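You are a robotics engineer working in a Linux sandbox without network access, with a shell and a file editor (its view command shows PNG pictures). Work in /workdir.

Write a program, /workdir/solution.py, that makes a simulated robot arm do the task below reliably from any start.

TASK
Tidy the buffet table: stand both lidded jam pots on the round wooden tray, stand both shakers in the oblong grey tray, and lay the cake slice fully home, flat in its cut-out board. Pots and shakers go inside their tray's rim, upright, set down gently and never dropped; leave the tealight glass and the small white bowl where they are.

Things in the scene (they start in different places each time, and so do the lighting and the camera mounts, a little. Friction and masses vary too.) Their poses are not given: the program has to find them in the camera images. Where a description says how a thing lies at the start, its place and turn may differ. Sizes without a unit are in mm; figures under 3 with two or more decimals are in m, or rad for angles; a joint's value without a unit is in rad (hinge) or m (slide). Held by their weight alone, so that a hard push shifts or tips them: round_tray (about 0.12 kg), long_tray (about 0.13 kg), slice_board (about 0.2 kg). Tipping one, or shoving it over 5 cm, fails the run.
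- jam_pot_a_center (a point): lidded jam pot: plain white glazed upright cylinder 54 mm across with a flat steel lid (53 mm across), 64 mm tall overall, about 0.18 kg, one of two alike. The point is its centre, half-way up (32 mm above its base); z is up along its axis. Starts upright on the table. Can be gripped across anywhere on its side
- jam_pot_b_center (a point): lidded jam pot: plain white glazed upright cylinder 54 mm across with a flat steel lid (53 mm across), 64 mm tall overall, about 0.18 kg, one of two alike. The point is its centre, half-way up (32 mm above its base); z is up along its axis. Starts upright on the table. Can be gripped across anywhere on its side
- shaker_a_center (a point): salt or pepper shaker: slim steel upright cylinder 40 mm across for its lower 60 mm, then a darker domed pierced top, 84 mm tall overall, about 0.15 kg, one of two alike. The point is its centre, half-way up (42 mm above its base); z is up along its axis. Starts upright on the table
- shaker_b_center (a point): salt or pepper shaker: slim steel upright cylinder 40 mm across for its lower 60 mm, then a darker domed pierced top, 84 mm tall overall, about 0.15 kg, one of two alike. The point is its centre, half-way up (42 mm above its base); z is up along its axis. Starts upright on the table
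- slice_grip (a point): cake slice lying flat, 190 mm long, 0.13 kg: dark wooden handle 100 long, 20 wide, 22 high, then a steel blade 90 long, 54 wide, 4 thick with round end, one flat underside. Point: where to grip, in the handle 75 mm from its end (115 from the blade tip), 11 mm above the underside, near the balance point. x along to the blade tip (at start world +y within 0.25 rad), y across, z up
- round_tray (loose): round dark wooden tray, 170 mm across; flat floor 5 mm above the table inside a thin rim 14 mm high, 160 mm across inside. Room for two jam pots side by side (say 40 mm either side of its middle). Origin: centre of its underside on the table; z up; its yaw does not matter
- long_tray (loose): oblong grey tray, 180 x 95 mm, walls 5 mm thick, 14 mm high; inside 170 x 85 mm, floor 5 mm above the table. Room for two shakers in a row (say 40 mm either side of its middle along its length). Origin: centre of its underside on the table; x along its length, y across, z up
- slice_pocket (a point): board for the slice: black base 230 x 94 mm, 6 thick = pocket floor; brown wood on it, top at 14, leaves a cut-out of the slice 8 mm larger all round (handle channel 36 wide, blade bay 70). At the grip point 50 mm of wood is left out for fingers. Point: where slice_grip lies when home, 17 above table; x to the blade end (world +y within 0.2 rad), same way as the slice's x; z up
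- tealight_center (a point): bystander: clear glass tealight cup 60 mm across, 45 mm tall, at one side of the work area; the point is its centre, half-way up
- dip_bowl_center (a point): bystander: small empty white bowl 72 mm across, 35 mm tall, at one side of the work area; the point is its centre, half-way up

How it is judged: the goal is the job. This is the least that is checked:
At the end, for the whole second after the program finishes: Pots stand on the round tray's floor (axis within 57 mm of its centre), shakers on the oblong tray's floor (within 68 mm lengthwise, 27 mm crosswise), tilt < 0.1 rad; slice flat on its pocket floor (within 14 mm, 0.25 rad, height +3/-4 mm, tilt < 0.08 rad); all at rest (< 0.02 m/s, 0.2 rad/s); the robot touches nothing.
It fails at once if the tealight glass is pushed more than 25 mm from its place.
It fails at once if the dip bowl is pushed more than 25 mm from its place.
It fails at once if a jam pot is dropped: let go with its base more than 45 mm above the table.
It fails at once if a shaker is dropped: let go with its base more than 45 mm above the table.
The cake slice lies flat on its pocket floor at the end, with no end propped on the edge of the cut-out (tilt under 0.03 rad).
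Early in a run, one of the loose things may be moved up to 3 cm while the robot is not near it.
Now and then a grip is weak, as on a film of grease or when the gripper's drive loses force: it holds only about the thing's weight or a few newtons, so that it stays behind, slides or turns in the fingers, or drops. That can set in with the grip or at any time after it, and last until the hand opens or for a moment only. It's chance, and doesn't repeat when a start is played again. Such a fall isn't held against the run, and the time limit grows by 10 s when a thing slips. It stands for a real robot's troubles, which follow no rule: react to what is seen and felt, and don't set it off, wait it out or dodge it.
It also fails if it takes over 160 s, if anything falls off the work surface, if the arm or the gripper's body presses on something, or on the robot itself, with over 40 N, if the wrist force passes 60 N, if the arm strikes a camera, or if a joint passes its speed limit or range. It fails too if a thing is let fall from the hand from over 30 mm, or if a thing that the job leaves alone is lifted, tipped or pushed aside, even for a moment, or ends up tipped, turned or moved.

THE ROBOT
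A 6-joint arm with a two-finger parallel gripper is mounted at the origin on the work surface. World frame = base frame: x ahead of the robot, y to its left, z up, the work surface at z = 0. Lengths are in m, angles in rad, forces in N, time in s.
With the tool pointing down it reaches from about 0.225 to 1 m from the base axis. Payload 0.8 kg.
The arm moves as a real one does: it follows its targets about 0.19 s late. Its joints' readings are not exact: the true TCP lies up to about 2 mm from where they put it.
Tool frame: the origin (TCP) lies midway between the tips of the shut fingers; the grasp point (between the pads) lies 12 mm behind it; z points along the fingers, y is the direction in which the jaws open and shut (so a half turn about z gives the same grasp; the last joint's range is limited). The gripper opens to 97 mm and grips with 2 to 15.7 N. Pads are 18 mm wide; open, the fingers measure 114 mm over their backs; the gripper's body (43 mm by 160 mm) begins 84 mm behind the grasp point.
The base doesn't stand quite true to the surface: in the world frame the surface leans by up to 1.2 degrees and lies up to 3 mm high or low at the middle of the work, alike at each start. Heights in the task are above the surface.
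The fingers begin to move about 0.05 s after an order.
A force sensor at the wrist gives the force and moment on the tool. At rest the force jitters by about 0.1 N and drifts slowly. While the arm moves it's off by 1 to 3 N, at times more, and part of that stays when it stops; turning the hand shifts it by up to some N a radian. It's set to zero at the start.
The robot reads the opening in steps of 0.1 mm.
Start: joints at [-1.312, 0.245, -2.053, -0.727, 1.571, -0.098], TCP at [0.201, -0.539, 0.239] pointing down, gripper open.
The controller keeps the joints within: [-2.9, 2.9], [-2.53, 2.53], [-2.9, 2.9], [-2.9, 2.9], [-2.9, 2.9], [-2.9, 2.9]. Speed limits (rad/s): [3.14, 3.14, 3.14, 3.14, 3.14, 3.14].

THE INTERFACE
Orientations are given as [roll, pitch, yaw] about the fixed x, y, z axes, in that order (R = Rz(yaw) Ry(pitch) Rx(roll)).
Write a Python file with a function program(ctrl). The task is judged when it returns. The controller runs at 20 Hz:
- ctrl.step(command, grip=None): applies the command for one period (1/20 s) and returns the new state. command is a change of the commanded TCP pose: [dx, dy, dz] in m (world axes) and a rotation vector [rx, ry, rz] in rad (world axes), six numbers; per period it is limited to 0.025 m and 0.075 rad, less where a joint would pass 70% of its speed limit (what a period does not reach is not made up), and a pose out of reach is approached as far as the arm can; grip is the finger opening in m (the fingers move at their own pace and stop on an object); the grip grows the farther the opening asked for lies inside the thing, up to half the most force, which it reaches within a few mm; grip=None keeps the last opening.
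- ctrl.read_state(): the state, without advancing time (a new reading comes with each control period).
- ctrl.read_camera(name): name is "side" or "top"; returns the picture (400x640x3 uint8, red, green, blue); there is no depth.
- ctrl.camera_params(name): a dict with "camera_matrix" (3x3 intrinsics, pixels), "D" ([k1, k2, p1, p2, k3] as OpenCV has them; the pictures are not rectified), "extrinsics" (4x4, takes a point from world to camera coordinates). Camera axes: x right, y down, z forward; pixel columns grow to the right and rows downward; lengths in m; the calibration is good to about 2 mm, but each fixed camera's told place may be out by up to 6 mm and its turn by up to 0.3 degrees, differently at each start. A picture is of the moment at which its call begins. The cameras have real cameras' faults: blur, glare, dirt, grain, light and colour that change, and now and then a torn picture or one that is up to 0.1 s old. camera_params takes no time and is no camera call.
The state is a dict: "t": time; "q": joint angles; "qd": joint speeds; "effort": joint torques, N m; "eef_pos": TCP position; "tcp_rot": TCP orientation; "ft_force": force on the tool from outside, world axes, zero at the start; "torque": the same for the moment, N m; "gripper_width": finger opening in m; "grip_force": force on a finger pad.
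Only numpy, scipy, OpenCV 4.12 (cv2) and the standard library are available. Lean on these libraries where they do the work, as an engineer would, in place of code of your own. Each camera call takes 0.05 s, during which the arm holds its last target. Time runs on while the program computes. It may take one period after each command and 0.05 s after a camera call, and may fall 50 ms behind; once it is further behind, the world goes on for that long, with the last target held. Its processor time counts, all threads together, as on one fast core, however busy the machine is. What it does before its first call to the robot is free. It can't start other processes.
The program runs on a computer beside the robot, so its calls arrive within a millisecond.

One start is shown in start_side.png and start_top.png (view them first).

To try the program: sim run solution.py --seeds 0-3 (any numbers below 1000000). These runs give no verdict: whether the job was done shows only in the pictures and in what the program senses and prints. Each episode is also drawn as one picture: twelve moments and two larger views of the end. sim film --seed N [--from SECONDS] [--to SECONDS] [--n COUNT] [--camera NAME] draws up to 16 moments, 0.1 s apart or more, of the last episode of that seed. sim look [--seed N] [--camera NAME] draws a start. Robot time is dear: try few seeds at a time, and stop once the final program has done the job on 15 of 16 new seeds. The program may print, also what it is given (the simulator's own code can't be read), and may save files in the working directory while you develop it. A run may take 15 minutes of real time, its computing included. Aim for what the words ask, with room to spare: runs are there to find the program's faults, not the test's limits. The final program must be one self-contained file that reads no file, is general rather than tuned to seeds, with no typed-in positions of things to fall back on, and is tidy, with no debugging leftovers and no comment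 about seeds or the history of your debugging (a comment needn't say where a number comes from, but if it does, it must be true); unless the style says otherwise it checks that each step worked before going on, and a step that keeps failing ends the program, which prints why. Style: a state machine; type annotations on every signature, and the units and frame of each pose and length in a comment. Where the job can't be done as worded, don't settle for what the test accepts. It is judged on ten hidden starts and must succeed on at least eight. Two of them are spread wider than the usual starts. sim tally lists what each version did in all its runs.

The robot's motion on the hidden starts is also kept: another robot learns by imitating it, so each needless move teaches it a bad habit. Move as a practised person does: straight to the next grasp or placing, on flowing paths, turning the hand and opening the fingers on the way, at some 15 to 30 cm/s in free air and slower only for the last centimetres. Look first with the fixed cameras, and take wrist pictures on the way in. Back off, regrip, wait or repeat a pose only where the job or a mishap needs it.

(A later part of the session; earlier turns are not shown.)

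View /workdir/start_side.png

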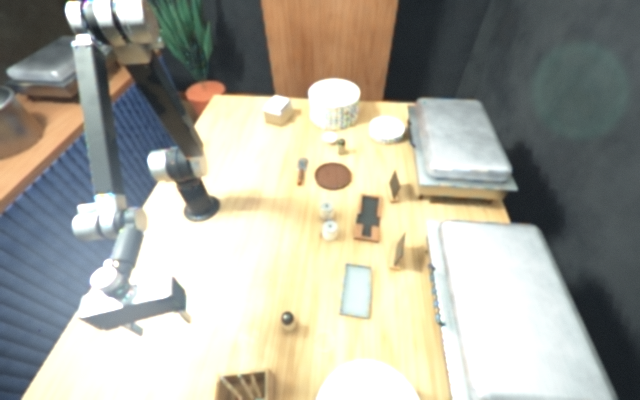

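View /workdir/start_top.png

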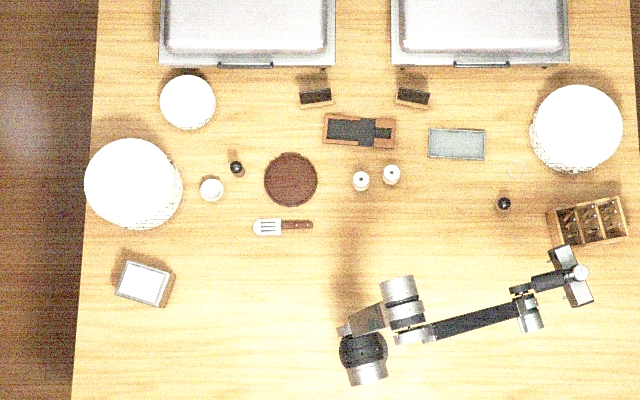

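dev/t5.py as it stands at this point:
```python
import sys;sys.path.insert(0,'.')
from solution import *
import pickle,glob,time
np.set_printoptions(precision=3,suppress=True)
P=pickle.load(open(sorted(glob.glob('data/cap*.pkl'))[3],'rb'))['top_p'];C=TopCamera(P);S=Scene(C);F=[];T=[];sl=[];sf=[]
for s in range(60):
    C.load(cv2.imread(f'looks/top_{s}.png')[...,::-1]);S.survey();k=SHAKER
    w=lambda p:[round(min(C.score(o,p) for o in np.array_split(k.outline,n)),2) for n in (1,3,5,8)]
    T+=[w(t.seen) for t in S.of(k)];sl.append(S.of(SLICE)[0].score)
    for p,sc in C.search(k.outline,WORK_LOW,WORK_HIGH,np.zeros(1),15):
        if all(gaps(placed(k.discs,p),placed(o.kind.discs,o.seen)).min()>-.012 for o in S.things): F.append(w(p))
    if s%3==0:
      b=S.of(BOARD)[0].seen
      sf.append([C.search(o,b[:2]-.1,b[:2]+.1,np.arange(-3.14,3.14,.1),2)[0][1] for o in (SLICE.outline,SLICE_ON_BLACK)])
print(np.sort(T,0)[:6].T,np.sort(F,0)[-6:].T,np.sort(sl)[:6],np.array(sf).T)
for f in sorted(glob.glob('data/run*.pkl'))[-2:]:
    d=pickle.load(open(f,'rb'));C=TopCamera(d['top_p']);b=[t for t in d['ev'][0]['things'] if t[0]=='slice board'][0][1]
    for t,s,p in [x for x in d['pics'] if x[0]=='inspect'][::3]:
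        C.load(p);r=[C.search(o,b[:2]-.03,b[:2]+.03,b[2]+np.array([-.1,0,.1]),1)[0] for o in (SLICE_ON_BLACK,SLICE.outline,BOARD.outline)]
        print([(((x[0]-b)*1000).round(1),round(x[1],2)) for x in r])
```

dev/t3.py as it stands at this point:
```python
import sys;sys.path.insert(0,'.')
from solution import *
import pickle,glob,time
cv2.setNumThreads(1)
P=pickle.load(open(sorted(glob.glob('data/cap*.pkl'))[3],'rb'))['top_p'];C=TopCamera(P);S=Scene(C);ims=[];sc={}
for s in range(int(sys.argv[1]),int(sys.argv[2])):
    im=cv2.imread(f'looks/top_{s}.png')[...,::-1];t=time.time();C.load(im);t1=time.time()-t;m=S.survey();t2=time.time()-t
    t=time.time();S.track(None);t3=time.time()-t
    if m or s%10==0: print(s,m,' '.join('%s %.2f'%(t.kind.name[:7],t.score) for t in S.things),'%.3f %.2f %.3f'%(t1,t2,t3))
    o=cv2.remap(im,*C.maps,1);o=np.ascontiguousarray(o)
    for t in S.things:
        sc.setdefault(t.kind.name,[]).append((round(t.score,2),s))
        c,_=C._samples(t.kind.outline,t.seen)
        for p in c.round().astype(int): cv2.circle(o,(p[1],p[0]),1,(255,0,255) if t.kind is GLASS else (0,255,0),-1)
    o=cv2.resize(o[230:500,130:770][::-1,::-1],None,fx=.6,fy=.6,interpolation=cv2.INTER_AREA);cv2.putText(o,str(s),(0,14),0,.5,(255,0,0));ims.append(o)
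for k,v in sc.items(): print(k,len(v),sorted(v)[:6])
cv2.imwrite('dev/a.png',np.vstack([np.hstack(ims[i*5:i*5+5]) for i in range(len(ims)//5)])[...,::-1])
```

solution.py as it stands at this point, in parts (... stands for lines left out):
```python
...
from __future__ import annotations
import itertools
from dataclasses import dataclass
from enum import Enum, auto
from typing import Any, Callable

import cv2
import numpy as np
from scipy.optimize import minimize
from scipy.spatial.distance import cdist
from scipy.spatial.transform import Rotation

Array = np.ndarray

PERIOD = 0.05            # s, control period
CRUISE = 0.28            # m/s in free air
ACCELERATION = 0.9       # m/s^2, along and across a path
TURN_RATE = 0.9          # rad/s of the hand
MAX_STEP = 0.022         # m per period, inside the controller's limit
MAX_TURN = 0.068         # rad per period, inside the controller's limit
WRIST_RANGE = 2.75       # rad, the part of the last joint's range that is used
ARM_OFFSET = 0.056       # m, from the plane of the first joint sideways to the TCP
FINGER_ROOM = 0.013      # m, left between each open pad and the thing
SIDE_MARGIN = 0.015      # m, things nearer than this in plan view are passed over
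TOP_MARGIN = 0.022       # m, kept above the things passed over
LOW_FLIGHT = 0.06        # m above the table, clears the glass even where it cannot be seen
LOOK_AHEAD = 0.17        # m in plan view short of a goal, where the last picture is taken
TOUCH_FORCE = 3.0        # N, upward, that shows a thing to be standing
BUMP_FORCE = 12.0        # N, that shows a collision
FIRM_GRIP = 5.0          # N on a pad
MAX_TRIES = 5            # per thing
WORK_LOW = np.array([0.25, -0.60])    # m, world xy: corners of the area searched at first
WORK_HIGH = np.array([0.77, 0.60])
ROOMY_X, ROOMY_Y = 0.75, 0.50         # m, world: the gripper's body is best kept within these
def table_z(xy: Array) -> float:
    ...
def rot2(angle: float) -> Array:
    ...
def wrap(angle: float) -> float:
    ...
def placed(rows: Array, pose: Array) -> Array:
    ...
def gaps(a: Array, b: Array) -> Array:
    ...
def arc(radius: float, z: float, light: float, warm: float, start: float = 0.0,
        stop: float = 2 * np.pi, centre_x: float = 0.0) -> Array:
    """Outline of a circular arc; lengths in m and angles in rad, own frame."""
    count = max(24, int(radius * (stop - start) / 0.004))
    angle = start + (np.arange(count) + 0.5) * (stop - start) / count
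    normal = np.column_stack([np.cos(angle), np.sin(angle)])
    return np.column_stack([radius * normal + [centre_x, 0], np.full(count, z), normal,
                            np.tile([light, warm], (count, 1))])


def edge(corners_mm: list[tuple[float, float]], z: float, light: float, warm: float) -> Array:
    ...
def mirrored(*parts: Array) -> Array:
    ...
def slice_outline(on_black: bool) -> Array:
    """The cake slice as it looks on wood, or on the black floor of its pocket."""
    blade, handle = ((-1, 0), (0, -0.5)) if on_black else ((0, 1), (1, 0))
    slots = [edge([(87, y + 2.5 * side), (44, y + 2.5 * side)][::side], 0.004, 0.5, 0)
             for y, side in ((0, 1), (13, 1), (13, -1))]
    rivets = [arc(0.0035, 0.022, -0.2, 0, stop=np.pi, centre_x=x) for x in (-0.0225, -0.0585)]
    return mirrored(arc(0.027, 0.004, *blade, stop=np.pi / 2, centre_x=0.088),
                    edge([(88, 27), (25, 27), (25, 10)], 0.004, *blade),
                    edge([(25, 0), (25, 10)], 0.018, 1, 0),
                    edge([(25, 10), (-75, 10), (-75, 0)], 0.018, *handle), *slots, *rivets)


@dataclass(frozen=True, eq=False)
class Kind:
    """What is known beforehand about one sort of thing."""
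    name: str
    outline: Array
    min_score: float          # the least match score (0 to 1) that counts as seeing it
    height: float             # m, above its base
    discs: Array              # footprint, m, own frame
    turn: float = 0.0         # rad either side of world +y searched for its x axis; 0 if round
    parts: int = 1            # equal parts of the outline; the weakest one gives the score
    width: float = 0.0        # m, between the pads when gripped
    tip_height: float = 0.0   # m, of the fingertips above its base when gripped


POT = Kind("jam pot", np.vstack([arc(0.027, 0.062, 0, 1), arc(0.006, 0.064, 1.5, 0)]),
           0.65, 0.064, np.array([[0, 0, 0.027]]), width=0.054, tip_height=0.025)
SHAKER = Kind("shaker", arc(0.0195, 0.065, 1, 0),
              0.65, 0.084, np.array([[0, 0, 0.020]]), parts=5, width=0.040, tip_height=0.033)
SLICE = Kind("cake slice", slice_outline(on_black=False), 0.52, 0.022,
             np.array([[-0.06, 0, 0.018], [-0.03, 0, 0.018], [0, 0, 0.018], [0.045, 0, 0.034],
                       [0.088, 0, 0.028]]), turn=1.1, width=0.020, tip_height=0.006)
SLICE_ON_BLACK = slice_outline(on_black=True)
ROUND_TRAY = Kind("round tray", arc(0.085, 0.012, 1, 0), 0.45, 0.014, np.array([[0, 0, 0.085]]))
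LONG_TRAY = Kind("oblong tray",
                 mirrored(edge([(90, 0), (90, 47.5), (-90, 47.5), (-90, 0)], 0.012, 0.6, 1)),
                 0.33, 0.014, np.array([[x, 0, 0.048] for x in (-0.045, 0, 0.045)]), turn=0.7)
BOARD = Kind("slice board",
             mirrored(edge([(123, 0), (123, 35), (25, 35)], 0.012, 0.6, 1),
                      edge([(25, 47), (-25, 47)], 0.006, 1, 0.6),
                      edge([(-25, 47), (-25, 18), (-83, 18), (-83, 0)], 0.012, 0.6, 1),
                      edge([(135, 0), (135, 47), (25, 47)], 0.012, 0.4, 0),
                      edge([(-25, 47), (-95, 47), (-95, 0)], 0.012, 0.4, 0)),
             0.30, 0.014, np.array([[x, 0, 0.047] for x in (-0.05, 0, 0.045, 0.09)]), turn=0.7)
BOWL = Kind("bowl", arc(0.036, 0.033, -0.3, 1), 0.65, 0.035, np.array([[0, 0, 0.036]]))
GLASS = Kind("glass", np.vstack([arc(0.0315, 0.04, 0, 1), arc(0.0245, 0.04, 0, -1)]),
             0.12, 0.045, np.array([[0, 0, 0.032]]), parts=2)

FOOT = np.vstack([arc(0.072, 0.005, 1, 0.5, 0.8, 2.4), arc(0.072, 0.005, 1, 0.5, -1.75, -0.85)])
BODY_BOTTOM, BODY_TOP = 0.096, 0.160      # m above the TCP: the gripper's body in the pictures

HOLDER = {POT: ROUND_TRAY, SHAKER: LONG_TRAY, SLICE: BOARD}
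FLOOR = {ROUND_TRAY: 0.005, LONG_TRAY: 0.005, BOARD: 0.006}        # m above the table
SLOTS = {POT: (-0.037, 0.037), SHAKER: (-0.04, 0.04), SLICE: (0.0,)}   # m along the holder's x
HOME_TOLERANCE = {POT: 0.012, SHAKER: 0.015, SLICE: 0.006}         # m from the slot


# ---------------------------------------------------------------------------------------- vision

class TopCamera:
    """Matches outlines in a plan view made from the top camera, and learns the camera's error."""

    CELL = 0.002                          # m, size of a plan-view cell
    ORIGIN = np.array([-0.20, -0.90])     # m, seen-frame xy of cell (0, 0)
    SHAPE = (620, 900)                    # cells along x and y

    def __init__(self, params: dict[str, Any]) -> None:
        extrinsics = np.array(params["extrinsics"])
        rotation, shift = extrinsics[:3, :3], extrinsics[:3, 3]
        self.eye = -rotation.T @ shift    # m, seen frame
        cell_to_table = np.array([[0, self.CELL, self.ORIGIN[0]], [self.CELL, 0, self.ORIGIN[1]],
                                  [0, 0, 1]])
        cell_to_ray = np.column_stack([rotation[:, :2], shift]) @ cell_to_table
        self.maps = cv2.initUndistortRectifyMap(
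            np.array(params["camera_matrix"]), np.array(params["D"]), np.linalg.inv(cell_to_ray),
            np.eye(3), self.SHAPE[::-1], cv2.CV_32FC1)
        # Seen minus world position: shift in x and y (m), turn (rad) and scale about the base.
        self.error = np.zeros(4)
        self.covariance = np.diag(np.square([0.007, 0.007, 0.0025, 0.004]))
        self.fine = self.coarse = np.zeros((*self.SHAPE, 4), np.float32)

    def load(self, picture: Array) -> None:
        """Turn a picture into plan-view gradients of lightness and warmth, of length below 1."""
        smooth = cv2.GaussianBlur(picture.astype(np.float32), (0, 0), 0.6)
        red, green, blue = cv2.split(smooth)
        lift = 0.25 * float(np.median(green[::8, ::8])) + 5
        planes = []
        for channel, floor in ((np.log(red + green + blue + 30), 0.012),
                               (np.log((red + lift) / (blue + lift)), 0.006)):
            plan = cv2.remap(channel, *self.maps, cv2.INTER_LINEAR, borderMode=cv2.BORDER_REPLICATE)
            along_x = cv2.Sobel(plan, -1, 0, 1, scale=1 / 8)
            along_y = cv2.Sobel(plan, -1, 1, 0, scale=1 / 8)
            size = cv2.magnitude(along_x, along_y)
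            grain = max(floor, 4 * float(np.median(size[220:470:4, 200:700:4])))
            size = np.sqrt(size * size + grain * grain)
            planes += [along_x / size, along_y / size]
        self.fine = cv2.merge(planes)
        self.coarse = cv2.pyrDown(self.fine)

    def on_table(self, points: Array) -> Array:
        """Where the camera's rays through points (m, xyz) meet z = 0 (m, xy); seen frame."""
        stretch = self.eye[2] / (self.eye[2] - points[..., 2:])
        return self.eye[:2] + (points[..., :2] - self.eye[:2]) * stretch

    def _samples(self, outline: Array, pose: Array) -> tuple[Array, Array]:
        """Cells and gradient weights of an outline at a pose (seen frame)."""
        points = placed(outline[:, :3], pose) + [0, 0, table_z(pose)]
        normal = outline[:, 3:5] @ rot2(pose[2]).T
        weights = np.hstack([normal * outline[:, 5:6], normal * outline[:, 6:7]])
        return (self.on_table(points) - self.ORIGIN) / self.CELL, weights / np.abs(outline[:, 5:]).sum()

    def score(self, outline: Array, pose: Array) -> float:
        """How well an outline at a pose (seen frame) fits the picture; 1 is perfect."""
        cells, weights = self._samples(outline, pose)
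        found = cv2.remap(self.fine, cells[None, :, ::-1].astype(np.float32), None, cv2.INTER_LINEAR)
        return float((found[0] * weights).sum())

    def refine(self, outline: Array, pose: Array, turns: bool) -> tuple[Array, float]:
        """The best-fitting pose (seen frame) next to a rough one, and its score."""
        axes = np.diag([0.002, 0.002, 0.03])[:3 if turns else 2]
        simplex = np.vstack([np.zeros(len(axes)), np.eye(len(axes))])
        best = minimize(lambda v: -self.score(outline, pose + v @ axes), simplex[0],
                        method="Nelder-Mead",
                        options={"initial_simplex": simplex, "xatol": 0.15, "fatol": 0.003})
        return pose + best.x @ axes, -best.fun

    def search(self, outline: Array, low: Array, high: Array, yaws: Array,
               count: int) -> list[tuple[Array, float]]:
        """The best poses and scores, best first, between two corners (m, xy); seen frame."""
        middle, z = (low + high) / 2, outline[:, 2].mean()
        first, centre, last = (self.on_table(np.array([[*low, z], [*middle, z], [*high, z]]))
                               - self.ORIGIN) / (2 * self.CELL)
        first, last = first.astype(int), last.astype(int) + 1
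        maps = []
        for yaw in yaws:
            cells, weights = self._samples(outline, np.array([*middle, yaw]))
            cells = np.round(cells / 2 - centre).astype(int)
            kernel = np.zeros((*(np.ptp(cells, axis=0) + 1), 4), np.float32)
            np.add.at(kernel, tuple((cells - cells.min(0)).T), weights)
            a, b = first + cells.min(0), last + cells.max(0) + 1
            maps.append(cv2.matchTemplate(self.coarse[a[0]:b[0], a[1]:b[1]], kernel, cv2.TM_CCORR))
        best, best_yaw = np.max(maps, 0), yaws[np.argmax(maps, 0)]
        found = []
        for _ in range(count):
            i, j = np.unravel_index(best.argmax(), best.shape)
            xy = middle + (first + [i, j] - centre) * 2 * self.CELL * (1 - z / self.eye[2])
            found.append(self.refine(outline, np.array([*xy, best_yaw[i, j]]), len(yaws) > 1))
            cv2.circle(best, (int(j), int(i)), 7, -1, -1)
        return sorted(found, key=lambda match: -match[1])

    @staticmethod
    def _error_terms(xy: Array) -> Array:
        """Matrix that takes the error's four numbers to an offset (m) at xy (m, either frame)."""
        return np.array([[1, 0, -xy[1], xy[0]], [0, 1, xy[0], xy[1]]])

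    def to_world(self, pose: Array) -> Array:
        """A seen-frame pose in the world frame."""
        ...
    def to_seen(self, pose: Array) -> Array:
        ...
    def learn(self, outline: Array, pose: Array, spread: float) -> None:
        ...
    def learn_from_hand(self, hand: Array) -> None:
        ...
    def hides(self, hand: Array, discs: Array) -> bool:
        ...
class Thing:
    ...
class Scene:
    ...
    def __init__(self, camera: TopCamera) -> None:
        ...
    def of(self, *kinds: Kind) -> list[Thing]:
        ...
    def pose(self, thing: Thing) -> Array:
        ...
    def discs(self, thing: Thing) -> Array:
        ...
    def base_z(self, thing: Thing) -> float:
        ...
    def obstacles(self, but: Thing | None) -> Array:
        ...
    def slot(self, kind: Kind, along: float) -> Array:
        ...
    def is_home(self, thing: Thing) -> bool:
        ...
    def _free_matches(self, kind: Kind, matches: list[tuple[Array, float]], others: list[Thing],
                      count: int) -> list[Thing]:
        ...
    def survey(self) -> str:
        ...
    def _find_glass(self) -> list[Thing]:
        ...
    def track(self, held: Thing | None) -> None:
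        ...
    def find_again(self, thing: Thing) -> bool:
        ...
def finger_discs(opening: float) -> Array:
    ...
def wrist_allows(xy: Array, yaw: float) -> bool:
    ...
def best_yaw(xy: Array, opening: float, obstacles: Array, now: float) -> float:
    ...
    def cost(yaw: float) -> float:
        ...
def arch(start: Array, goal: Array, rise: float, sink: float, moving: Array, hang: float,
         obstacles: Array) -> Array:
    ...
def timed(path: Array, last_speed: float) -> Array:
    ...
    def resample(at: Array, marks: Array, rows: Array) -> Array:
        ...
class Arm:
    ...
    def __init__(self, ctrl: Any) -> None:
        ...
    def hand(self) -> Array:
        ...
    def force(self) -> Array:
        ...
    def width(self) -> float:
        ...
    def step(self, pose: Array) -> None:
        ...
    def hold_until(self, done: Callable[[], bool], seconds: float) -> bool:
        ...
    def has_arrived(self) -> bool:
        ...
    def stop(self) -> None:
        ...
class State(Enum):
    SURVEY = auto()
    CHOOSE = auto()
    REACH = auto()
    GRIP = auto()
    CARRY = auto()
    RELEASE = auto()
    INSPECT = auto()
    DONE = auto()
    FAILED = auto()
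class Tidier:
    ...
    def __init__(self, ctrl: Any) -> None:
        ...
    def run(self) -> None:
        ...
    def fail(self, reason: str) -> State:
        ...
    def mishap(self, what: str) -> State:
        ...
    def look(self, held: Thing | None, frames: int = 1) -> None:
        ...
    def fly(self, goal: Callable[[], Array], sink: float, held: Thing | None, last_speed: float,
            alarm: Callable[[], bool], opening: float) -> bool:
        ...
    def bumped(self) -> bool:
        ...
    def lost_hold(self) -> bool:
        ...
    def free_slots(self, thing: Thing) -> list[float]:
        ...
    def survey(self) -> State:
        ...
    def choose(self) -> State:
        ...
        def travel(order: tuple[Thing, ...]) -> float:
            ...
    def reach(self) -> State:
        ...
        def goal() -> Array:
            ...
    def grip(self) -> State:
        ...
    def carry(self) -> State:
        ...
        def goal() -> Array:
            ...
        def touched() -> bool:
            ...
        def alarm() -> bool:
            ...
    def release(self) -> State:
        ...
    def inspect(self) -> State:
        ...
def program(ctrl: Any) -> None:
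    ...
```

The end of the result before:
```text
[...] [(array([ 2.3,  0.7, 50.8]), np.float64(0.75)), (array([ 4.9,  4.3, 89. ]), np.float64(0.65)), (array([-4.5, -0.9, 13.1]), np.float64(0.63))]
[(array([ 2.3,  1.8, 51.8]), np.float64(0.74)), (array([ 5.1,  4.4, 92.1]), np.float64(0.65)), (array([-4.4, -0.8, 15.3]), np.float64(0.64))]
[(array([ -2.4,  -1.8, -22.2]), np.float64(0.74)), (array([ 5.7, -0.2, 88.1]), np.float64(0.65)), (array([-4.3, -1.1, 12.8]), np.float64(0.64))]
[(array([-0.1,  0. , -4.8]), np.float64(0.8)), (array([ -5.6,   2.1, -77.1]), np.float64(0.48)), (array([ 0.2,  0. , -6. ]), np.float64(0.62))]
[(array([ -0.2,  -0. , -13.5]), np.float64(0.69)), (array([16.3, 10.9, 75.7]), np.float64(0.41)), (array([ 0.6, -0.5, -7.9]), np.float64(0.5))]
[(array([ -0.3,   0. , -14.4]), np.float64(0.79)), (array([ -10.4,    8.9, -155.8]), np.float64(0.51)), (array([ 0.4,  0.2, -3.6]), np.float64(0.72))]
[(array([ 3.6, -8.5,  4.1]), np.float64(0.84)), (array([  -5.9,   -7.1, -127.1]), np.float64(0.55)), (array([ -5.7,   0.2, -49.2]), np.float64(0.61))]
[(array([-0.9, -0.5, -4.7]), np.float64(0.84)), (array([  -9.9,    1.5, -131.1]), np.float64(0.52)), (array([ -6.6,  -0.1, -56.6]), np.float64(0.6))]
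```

```bash
cd /workdir; cat > dev/t6.py <<'E'
import sys;sys.path.insert(0,'.')
from solution import *
import pickle,glob,time
rows=[]
for f in sorted(glob.glob('data/run*.pkl'))[-2:]:
    d=pickle.load(open(f,'rb'));C=TopCamera(d['top_p']);b=[t for t in d['ev'][0]['things'] if t[0]=='slice board'][0][1]
    sl=[t for t in d['ev'][0]['things'] if t[0]=='cake slice'][0][1];r=[]
    for p,o,pose in((d['pics'][0][2],BOARD.outline,b),(d['pics'][0][2],SLICE.outline,sl),([x for x in d['pics'] if x[0]=='inspect'][1][2],SLICE_ON_BLACK,b)):
        C.load(p);pose2,sc=C.refine(o,pose,True);print((pose2-pose).round(4),sc)
        c=((C.on_table(np.array([*pose[:2],.01]))-C.ORIGIN)/C.CELL).astype(int)
        im=cv2.remap(p,*C.maps,2)[c[0]-45:c[0]+45,c[1]-55:c[1]+75];im=cv2.resize((255*(im/255)**.7).astype(np.uint8),None,fx=5,fy=5,interpolation=2)
        for q in (C._samples(o,pose2)[0]-c+[45,55])*5+2: cv2.circle(im,(int(round(q[1])),int(round(q[0]))),1,(0,255,0),-1)
        r.append(im[::-1,::-1])
    rows.append(np.hstack(r))
cv2.imwrite('dev/a.png',np.vstack(rows)[...,::-1])
E
python3 dev/t6.py
```

View /workdir/dev/a.png

```text
[-0.0002 -0.0001 -0.0014] 0.7440950117032186
[0.0001 0.0005 0.0116] 0.7202550454975539
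[-0.0025  0.0014 -0.0204] 0.7329957038117885
[ 0.0006 -0.0002 -0.0005] 0.7029074850643737
[ 0.0006 -0.0006  0.0013] 0.8830728392926908
[-0.0007  0.     -0.0218] 0.7978905337325055
```

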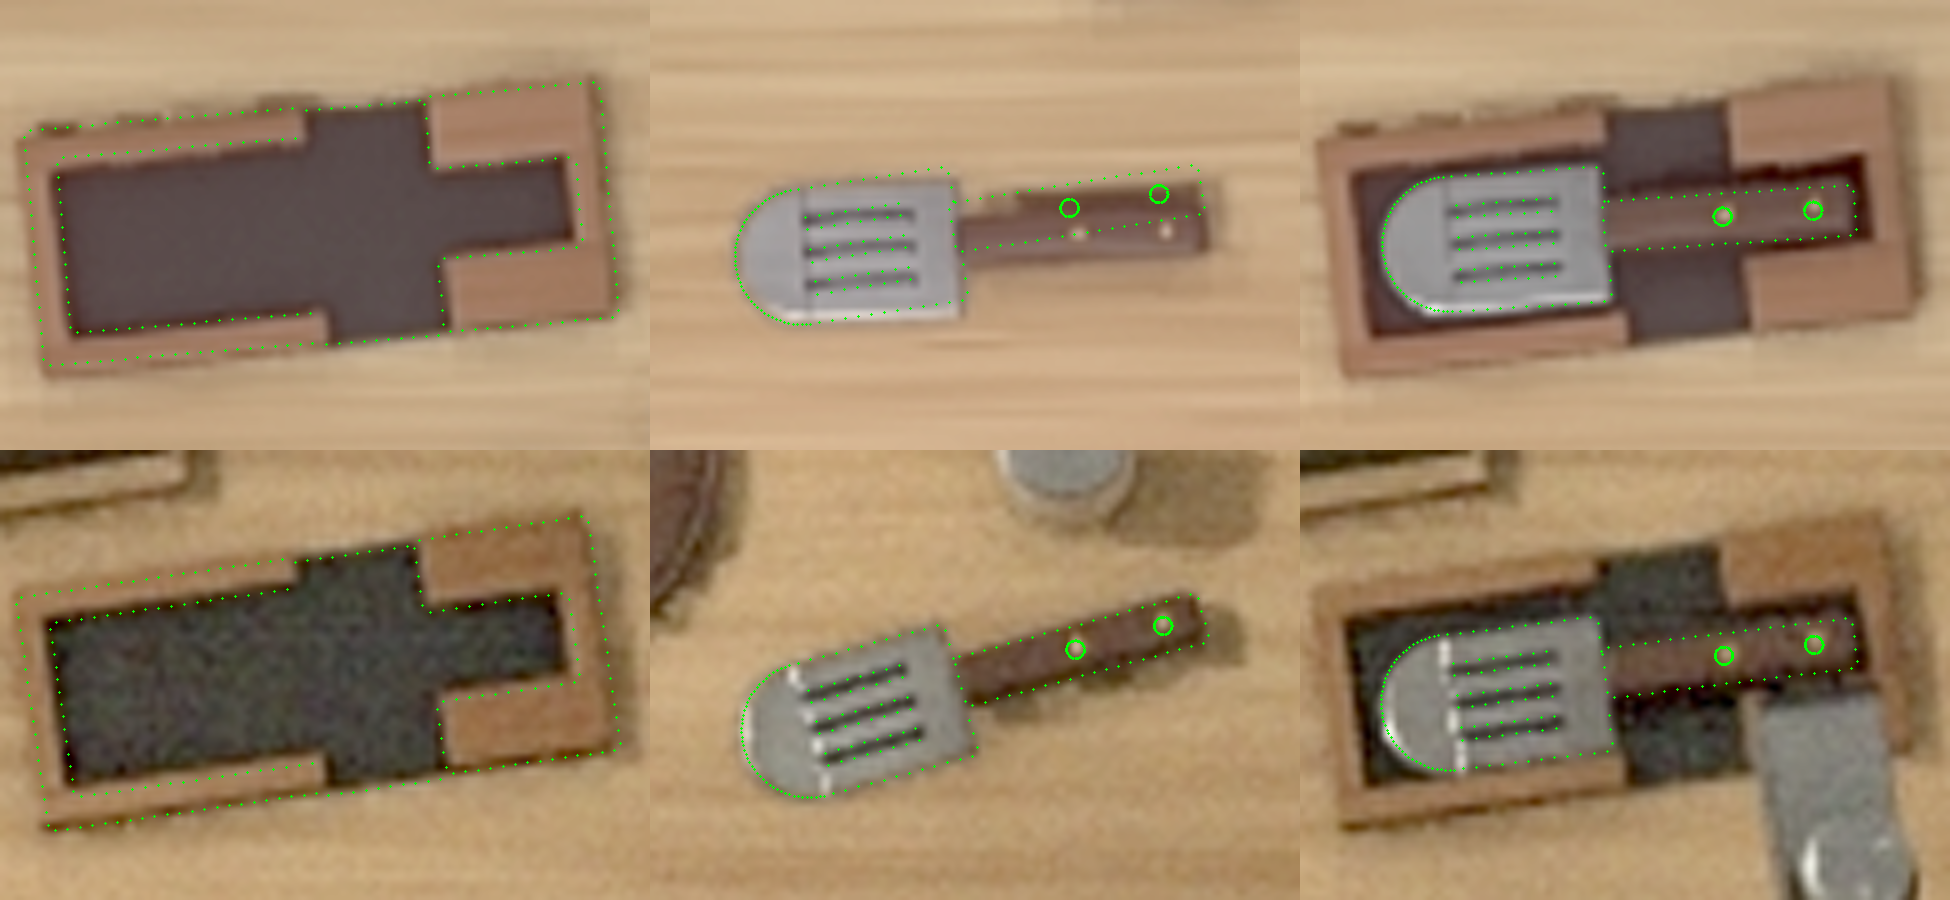

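```bash
cd /workdir; python3 - <<'E'
s=open('solution.py').read()
a=s.index('class TopCamera');b=s.index('    @staticmethod\n    def _error_terms')
c=s[a:b]
c=c.replace("self.fine = self.coarse = np","self.fine = self.sharp = self.coarse = np")
c=c.replace('''        """Turn a picture into plan-view gradients of lightness and warmth, of length below 1."""''','''        """Turn a picture into plan-view gradients of lightness and warmth. `fine` and `coarse` level
        off at 1 just above the grain, to recognise things; `sharp` keeps its peaks, to place them."""''')
c=c.replace("planes = []","fine, sharp = [], []")
c=c.replace('''            size = np.sqrt(size * size + grain * grain)
            planes += [along_x / size, along_y / size]
        self.fine = cv2.merge(planes)
''','''            for planes, level in ((fine, grain), (sharp, 5 * grain)):
                scale = np.sqrt(size * size + level * level)
                planes += [along_x / scale, along_y / scale]
        self.fine, self.sharp = cv2.merge(fine), cv2.merge(sharp)
''')
x=c.index('    def score(');y=c.index('    def search(')
c=c[:x]+'''    def _fits(self, field: Array, outline: Array, pose: Array, shifts: Array) -> Array:
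        """The fit to a gradient field of an outline at a pose, for each xy shift (m); seen frame."""
        cells, weights = self._samples(outline, pose)
        cells = (cells + shifts[:, None] / self.CELL)[..., ::-1].astype(np.float32)
        return cv2.remap(field, cells, None, cv2.INTER_LINEAR).reshape(len(shifts), -1) @ weights.ravel()

    def score(self, outline: Array, pose: Array) -> float:
        """How well an outline at a pose (seen frame) fits the picture; 1 is perfect."""
        return float(self._fits(self.fine, outline, pose, np.zeros((1, 2)))[0])

    def refine(self, outline: Array, pose: Array, turns: bool) -> tuple[Array, float]:
        """The best-fitting pose (seen frame) next to a rough one, and its score."""
        ticks = np.arange(-4, 5)
        grid = np.array(list(itertools.product(ticks, ticks)))
        for pitch in (0.0016, 0.0004):     # m; the turn's pitch moves a point 0.1 m out as far
            yaws = pose[2] + (ticks * pitch / 0.1 if turns else np.zeros(1))
            fits = np.array([self._fits(self.sharp, outline, np.array([*pose[:2], yaw]), grid * pitch)
                             for yaw in yaws])
            turn, shift = np.unravel_index(fits.argmax(), fits.shape)
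            pose = np.array([*pose[:2] + grid[shift] * pitch, yaws[turn]])
        return pose, self.score(outline, pose)

'''+c[y:]
s=s[:a]+c+s[b:]
s=s.replace("from scipy.optimize import minimize\n","")
s=s.replace("count = max(24, int(radius * (stop - start) / 0.004))","count = round(max(radius / 0.004, 3) * (stop - start))")
s=s.replace("arc(0.006, 0.064, 1.5, 0)","arc(0.006, 0.064, 1.8, 0)")
s=s.replace("((-1, 0), (0, -0.5)) if on_black else ((0, 1), (1, 0))","((-1, 0), (0, -0.4)) if on_black else ((0, 1), (0.5, 0))")
s=s.replace("arc(0.0035, 0.022, -0.2, 0","arc(0.0035, 0.022, -0.6, 0")
s=s.replace("(25, 35)], 0.012","(25, 35)], 0.010").replace("(-83, 0)], 0.012","(-83, 0)], 0.010").replace("(25, 47)], 0.012, 0.4","(25, 47)], 0.007, 0.4").replace("(-95, 0)], 0.012","(-95, 0)], 0.007").replace("(-25, 47)], 0.006","(-25, 47)], 0.003")
s=s.replace("    parts: int = 1            # equal parts of the outline; the weakest one gives the score\n","").replace(" parts=5,","").replace(", parts=2)",")").replace("0.65, 0.084","0.74, 0.084")
open('solution.py','w').write(s)
E
python3 dev/t3.py 0 60
cat > dev/t7.py <<'E'
import sys;sys.path.insert(0,'.')
from solution import *
import pickle,glob,time
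P=pickle.load(open(sorted(glob.glob('data/cap*.pkl'))[3],'rb'))['top_p'];C=TopCamera(P);S=Scene(C);A=[];B=[]
for s in range(60):
    p=cv2.imread(f'looks/top_{s}.png')[...,::-1];C.load(p);S.survey();O=cv2.remap(p,*C.maps,2)
    for k,L in((SLICE,A),(BOARD,B)):
        pose=S.of(k)[0].seen;g=np.stack(np.meshgrid(np.arange(-.105,.145,.00078),np.arange(-.055,.055,.00078) if k is BOARD else np.arange(-.04,.04,.00078)),-1);sh=g.shape
        pts=placed(np.c_[g.reshape(-1,2),np.full(sh[0]*sh[1],.01+table_z(pose))],pose);c=((C.on_table(pts)-C.ORIGIN)/C.CELL).reshape(sh)
        im=cv2.normalize(cv2.remap(O,c[...,::-1].astype(np.float32),None,2),None,0,255,cv2.NORM_MINMAX)
        for q in (k.outline[::2,:2]-g[0,0])/.00078: im[int(round(q[1])),int(round(q[0]))]=(0,255,0)
        cv2.putText(im,str(s),(0,12),0,.4,(255,0,0));L.append(im)
for n,L in(('a',A),('b',B)):cv2.imwrite(f'dev/{n}.png',np.vstack([np.hstack(L[i*6:i*6+6]) for i in range(10)])[...,::-1])
E
python3 dev/t7.py; python3 dev/t5.py | tail -10
```

View /workdir/dev/a.png

View /workdir/dev/b.png

```text
0  round t 0.89 slice b 0.69 oblong  0.80 cake sl 0.92 bowl 0.95 jam pot 0.96 jam pot 0.93 shaker 0.98 shaker 0.84 glass 0.41 0.034 0.74 0.000
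10  round t 0.95 slice b 0.70 oblong  0.78 cake sl 0.93 bowl 0.94 jam pot 0.94 jam pot 0.93 shaker 0.98 shaker 0.98 glass 0.27 0.019 0.71 0.000
20  round t 0.93 slice b 0.72 oblong  0.80 cake sl 0.89 bowl 0.96 jam pot 0.96 jam pot 0.96 shaker 0.97 shaker 0.97 glass 0.30 0.025 0.74 0.000
30  round t 0.77 slice b 0.74 oblong  0.80 cake sl 0.91 bowl 0.97 jam pot 0.98 jam pot 0.97 shaker 0.99 shaker 0.99 glass 0.29 0.023 0.70 0.000
40  round t 0.96 slice b 0.77 oblong  0.85 cake sl 0.93 bowl 0.96 jam pot 0.96 jam pot 0.95 shaker 0.98 shaker 0.98 glass 0.26 0.016 0.72 0.000
50  round t 0.95 slice b 0.67 oblong  0.72 cake sl 0.92 bowl 0.95 jam pot 0.96 jam pot 0.96 shaker 0.98 shaker 0.97 glass 0.25 0.018 0.72 0.000
round tray 60 [(0.74, 23), (0.77, 30), (0.77, 39), (0.79, 48), (0.8, 27), (0.84, 53)]
slice board 60 [(0.42, 3), (0.51, 23), (0.6, 6), (0.6, 18), (0.6, 47), (0.6, 56)]
oblong tray 60 [(0.41, 56), (0.62, 31), (0.63, 6), (0.65, 18), (0.65, 35), (0.66, 9)]
cake slice 60 [(0.76, 56), (0.79, 1), (0.8, 41), (0.8, 54), (0.81, 6), (0.81, 37)]
bowl 60 [(0.84, 44), (0.85, 9), (0.86, 3), (0.88, 31), (0.89, 25), (0.89, 38)]
jam pot 120 [(0.78, 56), (0.79, 9), (0.79, 18), (0.81, 9), (0.83, 18), (0.83, 54)]
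shaker 120 [(0.84, 0), (0.91, 39), (0.92, 39), (0.96, 1), (0.96, 13), (0.96, 41)]
glass 58 [(0.13, 5), (0.13, 38), (0.15, 6), (0.16, 9), (0.16, 46), (0.17, 17)]
[(array([-1.2,  1.5,  0. ]), 0.71), (array([ 2.7,  3.5, 56. ]), 0.6), (array([ -1.3,  -0.7, -16. ]), 0.62)]
[(array([-1.6, -2.1,  0. ]), 0.72), (array([ 2.3, -1.3, 52. ]), 0.62), (array([ 0.7, -0.3, 60. ]), 0.61)]
[(array([-1.6,  0.7,  0. ]), 0.71), (array([ 2.7,  1.5, 56. ]), 0.62), (array([ 1.1, -0.3, 64. ]), 0.62)]
[(array([-1.6,  1.5,  0. ]), 0.72), (array([ 2.3,  2.7, 52. ]), 0.6), (array([ -1.3,  -0.7, -16. ]), 0.62)]
[(array([-1.2, -1.3,  0. ]), 0.71), (array([ 3.1, -0.5, 52. ]), 0.62), (array([ -1.3,  -0.7, -16. ]), 0.62)]
[(array([-0.1, -0.3, -8. ]), 0.79), (array([ -2.9,  -2.3, -48. ]), 0.47), (array([1.7, 0.4, 0. ]), 0.61)]
[(array([-0.1,  0.1, -8. ]), 0.67), (array([16.6, 10. , 72. ]), 0.35), (array([ 1.7,  0. , -4. ]), 0.48)]
[(array([-0.1, -0.3, -8. ]), 0.78), (array([ -4.8,   8. , -60. ]), 0.42), (array([1.7, 0.4, 0. ]), 0.71)]
[(array([ 3.1, -8.3,  0. ]), 0.82), (array([  -5.7,   -7.5, -132. ]), 0.51), (array([ -4.3,   0.4, -44. ]), 0.61)]
[(array([-0.9, -0.3, -4. ]), 0.84), (array([ -2.4,  -1.9, -28. ]), 0.55), (array([ -4.7,   0.4, -44. ]), 0.59)]
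```

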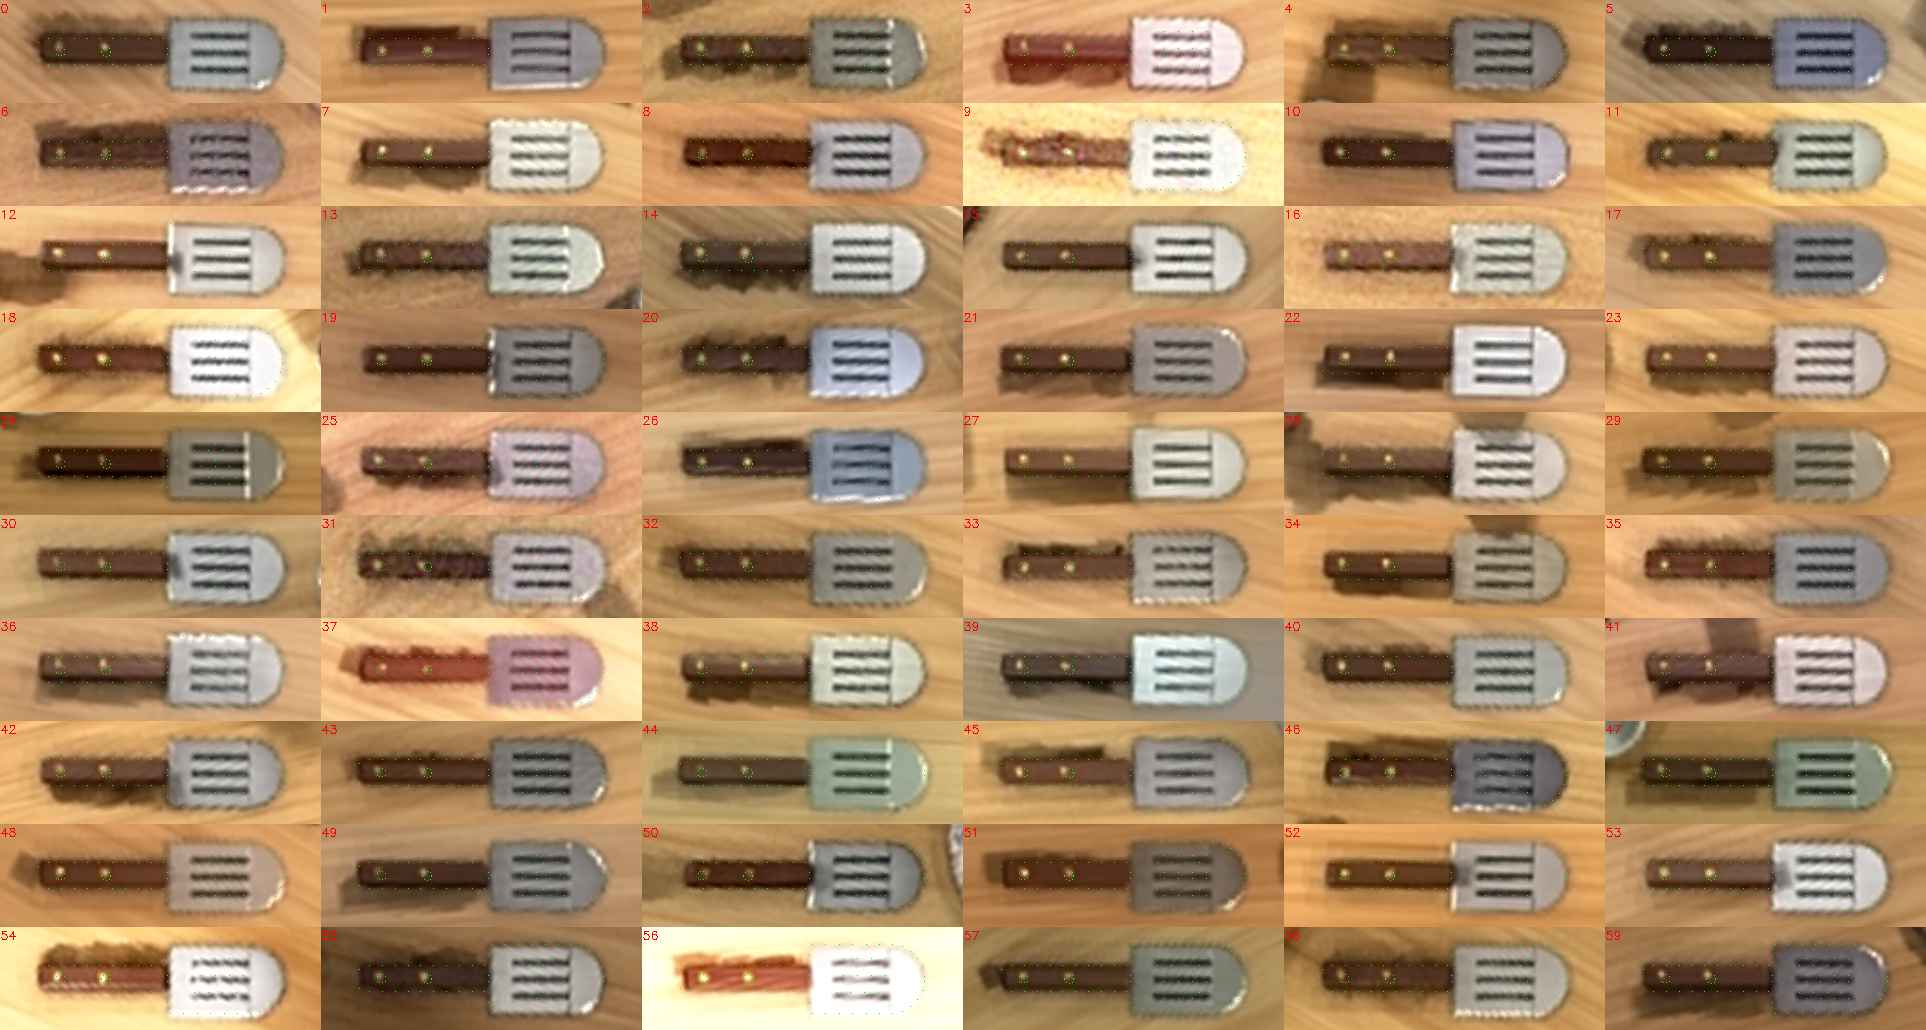

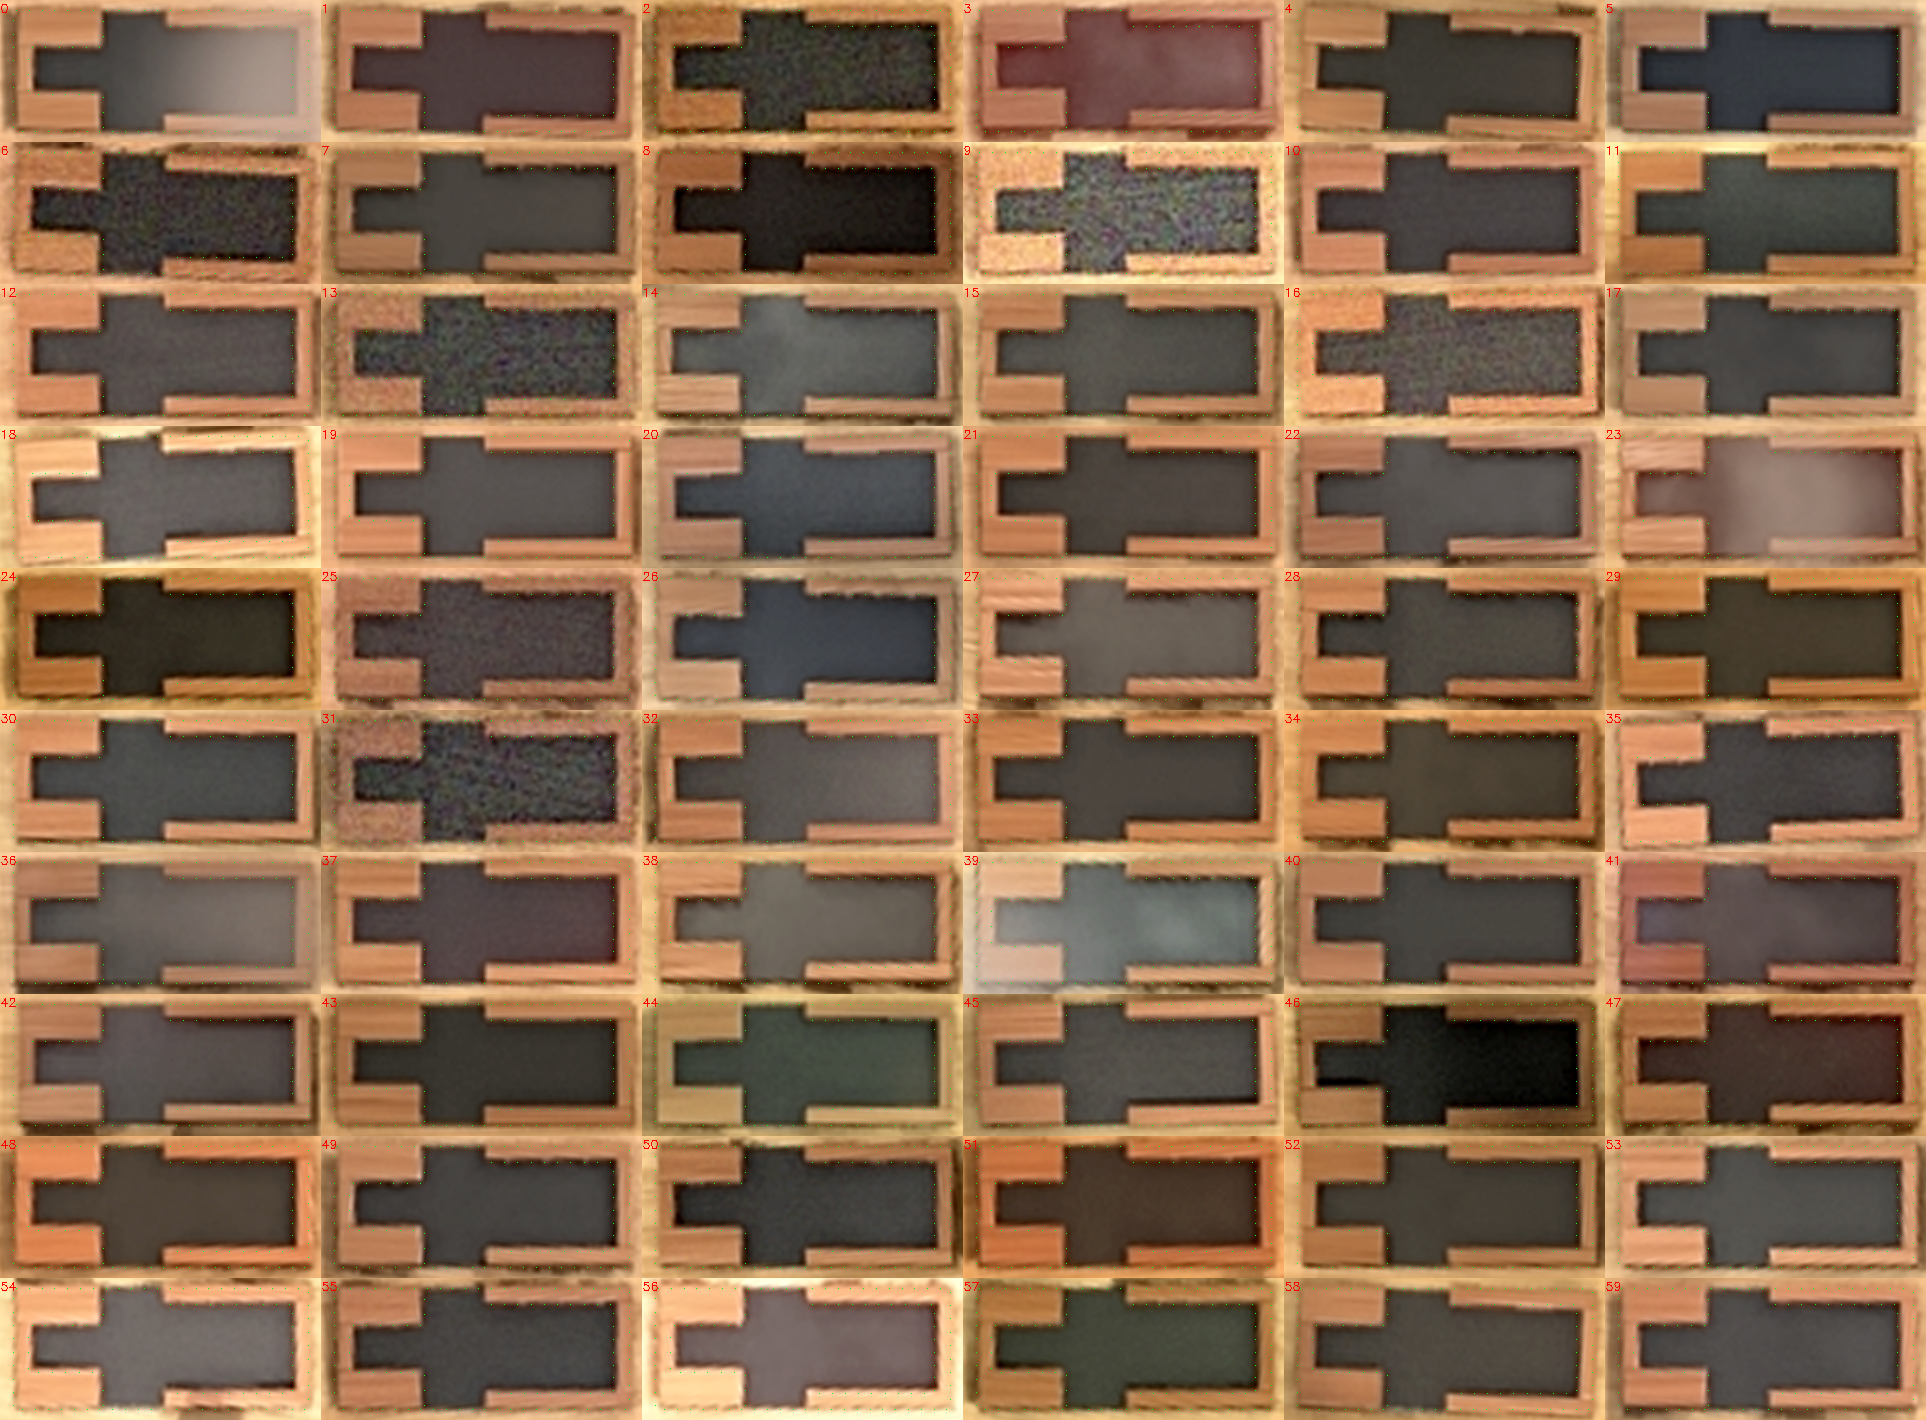

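```bash
cd /workdir; cat > dev/t8.py <<'E'
import sys;sys.path.insert(0,'.')
from solution import *
import pickle,glob,time
np.set_printoptions(precision=2,suppress=True,linewidth=200)
P=pickle.load(open(sorted(glob.glob('data/cap*.pkl'))[3],'rb'))['top_p'];C=TopCamera(P);S=Scene(C)
segs={BOARD:{'bay+':[(110,35),(35,35)],'bay-':[(35,-35),(110,-35)],'tip':[(123,-25),(123,25)],'ch+':[(-30,18),(-78,18)],'ch-':[(-78,-18),(-30,-18)],'end':[(-83,12),(-83,-12)],'gap+':[(20,47),(-20,47)],'gap-':[(-20,-47),(20,-47)],'o+':[(130,47),(30,47)],'o-':[(30,-47),(130,-47)],'otip':[(135,-40),(135,40)],'oend':[(-95,40),(-95,-40)]},
LONG_TRAY:{'+':[(80,47.5),(-80,47.5)],'-':[(-80,-47.5),(80,-47.5)],'t':[(90,-40),(90,40)],'e':[(-90,40),(-90,-40)]},SLICE:{'+':[(85,27),(30,27)],'-':[(30,-27),(85,-27)]}}
R={};off=np.arange(-8,9)*.001
for s in range(60):
    C.load(cv2.imread(f'looks/top_{s}.png')[...,::-1]);S.survey()
    for k in segs:
      pose=S.of(k)[0].seen
      for n,c in segs[k].items():
        for ch,w in(('L',(1,0)),('W',(0,1))):
            e=edge(c,.004 if k is SLICE else .01,*w);nn=rot2(pose[2])@e[0,3:5];R.setdefault((k.name[:7],n,ch),[]).append(C._fits(C.sharp,e,pose,off[:,None]*nn))
for k,v in R.items(): v=np.array(v);print(k,'peak',np.median(off[v.argmax(1)])*1000,v.mean(0)[::2],v.mean(0).max().round(2))
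E
python3 dev/t8.py
```

```text
('slice b', 'bay+', 'L') peak -3.0 [ 0.03  0.33  0.57  0.63  0.5   0.27  0.03 -0.18 -0.32] 0.63
('slice b', 'bay+', 'W') peak -6.0 [0.52 0.55 0.46 0.36 0.31 0.26 0.2  0.19 0.2 ] 0.55
('slice b', 'bay-', 'L') peak 2.0 [-0.14 -0.11  0.05  0.35  0.59  0.64  0.53  0.29  0.07] 0.64
('slice b', 'bay-', 'W') peak -3.0 [0.29 0.46 0.58 0.6  0.5  0.3  0.19 0.2  0.19] 0.6
('slice b', 'tip', 'L') peak 2.5 [-0.14 -0.18 -0.12  0.16  0.54  0.71  0.65  0.4   0.11] 0.71
('slice b', 'tip', 'W') peak -1.0 [0.15 0.31 0.5  0.6  0.56 0.37 0.24 0.25 0.25] 0.6
('slice b', 'ch+', 'L') peak -3.0 [0.03 0.34 0.6  0.67 0.53 0.28 0.09 0.02 0.  ] 0.67
('slice b', 'ch+', 'W') peak -6.0 [0.52 0.54 0.44 0.32 0.31 0.31 0.26 0.17 0.09] 0.55
('slice b', 'ch-', 'L') peak 2.0 [-0.14 -0.1   0.08  0.4   0.63  0.67  0.53  0.28  0.08] 0.68
('slice b', 'ch-', 'W') peak -3.0 [0.28 0.45 0.57 0.57 0.45 0.26 0.19 0.23 0.23] 0.59
('slice b', 'end', 'L') peak -3.0 [ 0.1   0.48  0.71  0.7   0.49  0.19 -0.01 -0.12 -0.15] 0.73
('slice b', 'end', 'W') peak -7.0 [0.55 0.53 0.37 0.24 0.26 0.26 0.19 0.09 0.01] 0.56
('slice b', 'gap+', 'L') peak 1.0 [-0.05  0.03  0.24  0.52  0.68  0.65  0.48  0.28  0.16] 0.69
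('slice b', 'gap+', 'W') peak -3.0 [0.25 0.39 0.47 0.43 0.3  0.23 0.24 0.22 0.17] 0.47
('slice b', 'gap-', 'L') peak 0.0 [-0.02  0.12  0.38  0.62  0.7   0.63  0.43  0.23  0.1 ] 0.7
('slice b', 'gap-', 'W') peak -4.0 [0.34 0.46 0.5  0.4  0.23 0.15 0.17 0.16 0.13] 0.5
('slice b', 'o+', 'L') peak 3.0 [ 0.02 -0.19 -0.32 -0.24  0.06  0.3   0.35  0.3   0.24] 0.35
('slice b', 'o+', 'W') peak -5.0 [ 0.19  0.19  0.2   0.08 -0.16 -0.29 -0.24 -0.12 -0.05] 0.2
('slice b', 'o-', 'L') peak -8.0 [ 0.51  0.27  0.06 -0.02  0.02  0.1   0.19  0.21  0.2 ] 0.51
('slice b', 'o-', 'W') peak -5.5 [ 0.16  0.18  0.17  0.09 -0.03 -0.14 -0.19 -0.18 -0.12] 0.19
('slice b', 'otip', 'L') peak -8.0 [ 0.57  0.34  0.09 -0.05 -0.08 -0.02  0.09  0.19  0.22] 0.57
('slice b', 'otip', 'W') peak -5.0 [ 0.17  0.2   0.2   0.13  0.04 -0.04 -0.14 -0.19 -0.16] 0.21
('slice b', 'oend', 'L') peak 3.0 [-0.04 -0.11 -0.13 -0.04  0.12  0.21  0.23  0.22  0.21] 0.23
('slice b', 'oend', 'W') peak -8.0 [ 0.05  0.01 -0.03 -0.11 -0.19 -0.19 -0.13 -0.07 -0.05] 0.05
('oblong ', '+', 'L') peak 2.0 [-0.11 -0.2  -0.22 -0.03  0.22  0.3   0.27  0.22  0.18] 0.3
('oblong ', '+', 'W') peak -2.0 [0.25 0.4  0.52 0.55 0.49 0.4  0.29 0.2  0.12] 0.55
('oblong ', '-', 'L') peak 1.0 [-0.21 -0.22 -0.12  0.12  0.29  0.28  0.22  0.19  0.16] 0.3
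('oblong ', '-', 'W') peak 3.0 [0.09 0.18 0.29 0.39 0.45 0.49 0.48 0.41 0.32] 0.49
('oblong ', 't', 'L') peak 0.0 [-0.15 -0.15 -0.04  0.14  0.26  0.28  0.25  0.21  0.16] 0.28
('oblong ', 't', 'W') peak 1.0 [0.16 0.28 0.4  0.47 0.5  0.47 0.39 0.29 0.2 ] 0.5
('oblong ', 'e', 'L') peak 2.5 [-0.08 -0.09 -0.08  0.01  0.14  0.2   0.21  0.2   0.19] 0.21
('oblong ', 'e', 'W') peak -1.0 [0.17 0.3  0.42 0.5  0.52 0.48 0.39 0.27 0.16] 0.52
('cake sl', '+', 'L') peak -8.0 [ 0.22 -0.   -0.17 -0.24 -0.16  0.01  0.11  0.11  0.07] 0.22
('cake sl', '+', 'W') peak 0.0 [0.11 0.24 0.4  0.53 0.58 0.53 0.43 0.31 0.2 ] 0.58
('cake sl', '-', 'L') peak -8.0 [ 0.23  0.   -0.15 -0.2  -0.12  0.03  0.11  0.11  0.07] 0.23
('cake sl', '-', 'W') peak 0.0 [0.14 0.27 0.42 0.54 0.57 0.52 0.41 0.28 0.17] 0.57
```

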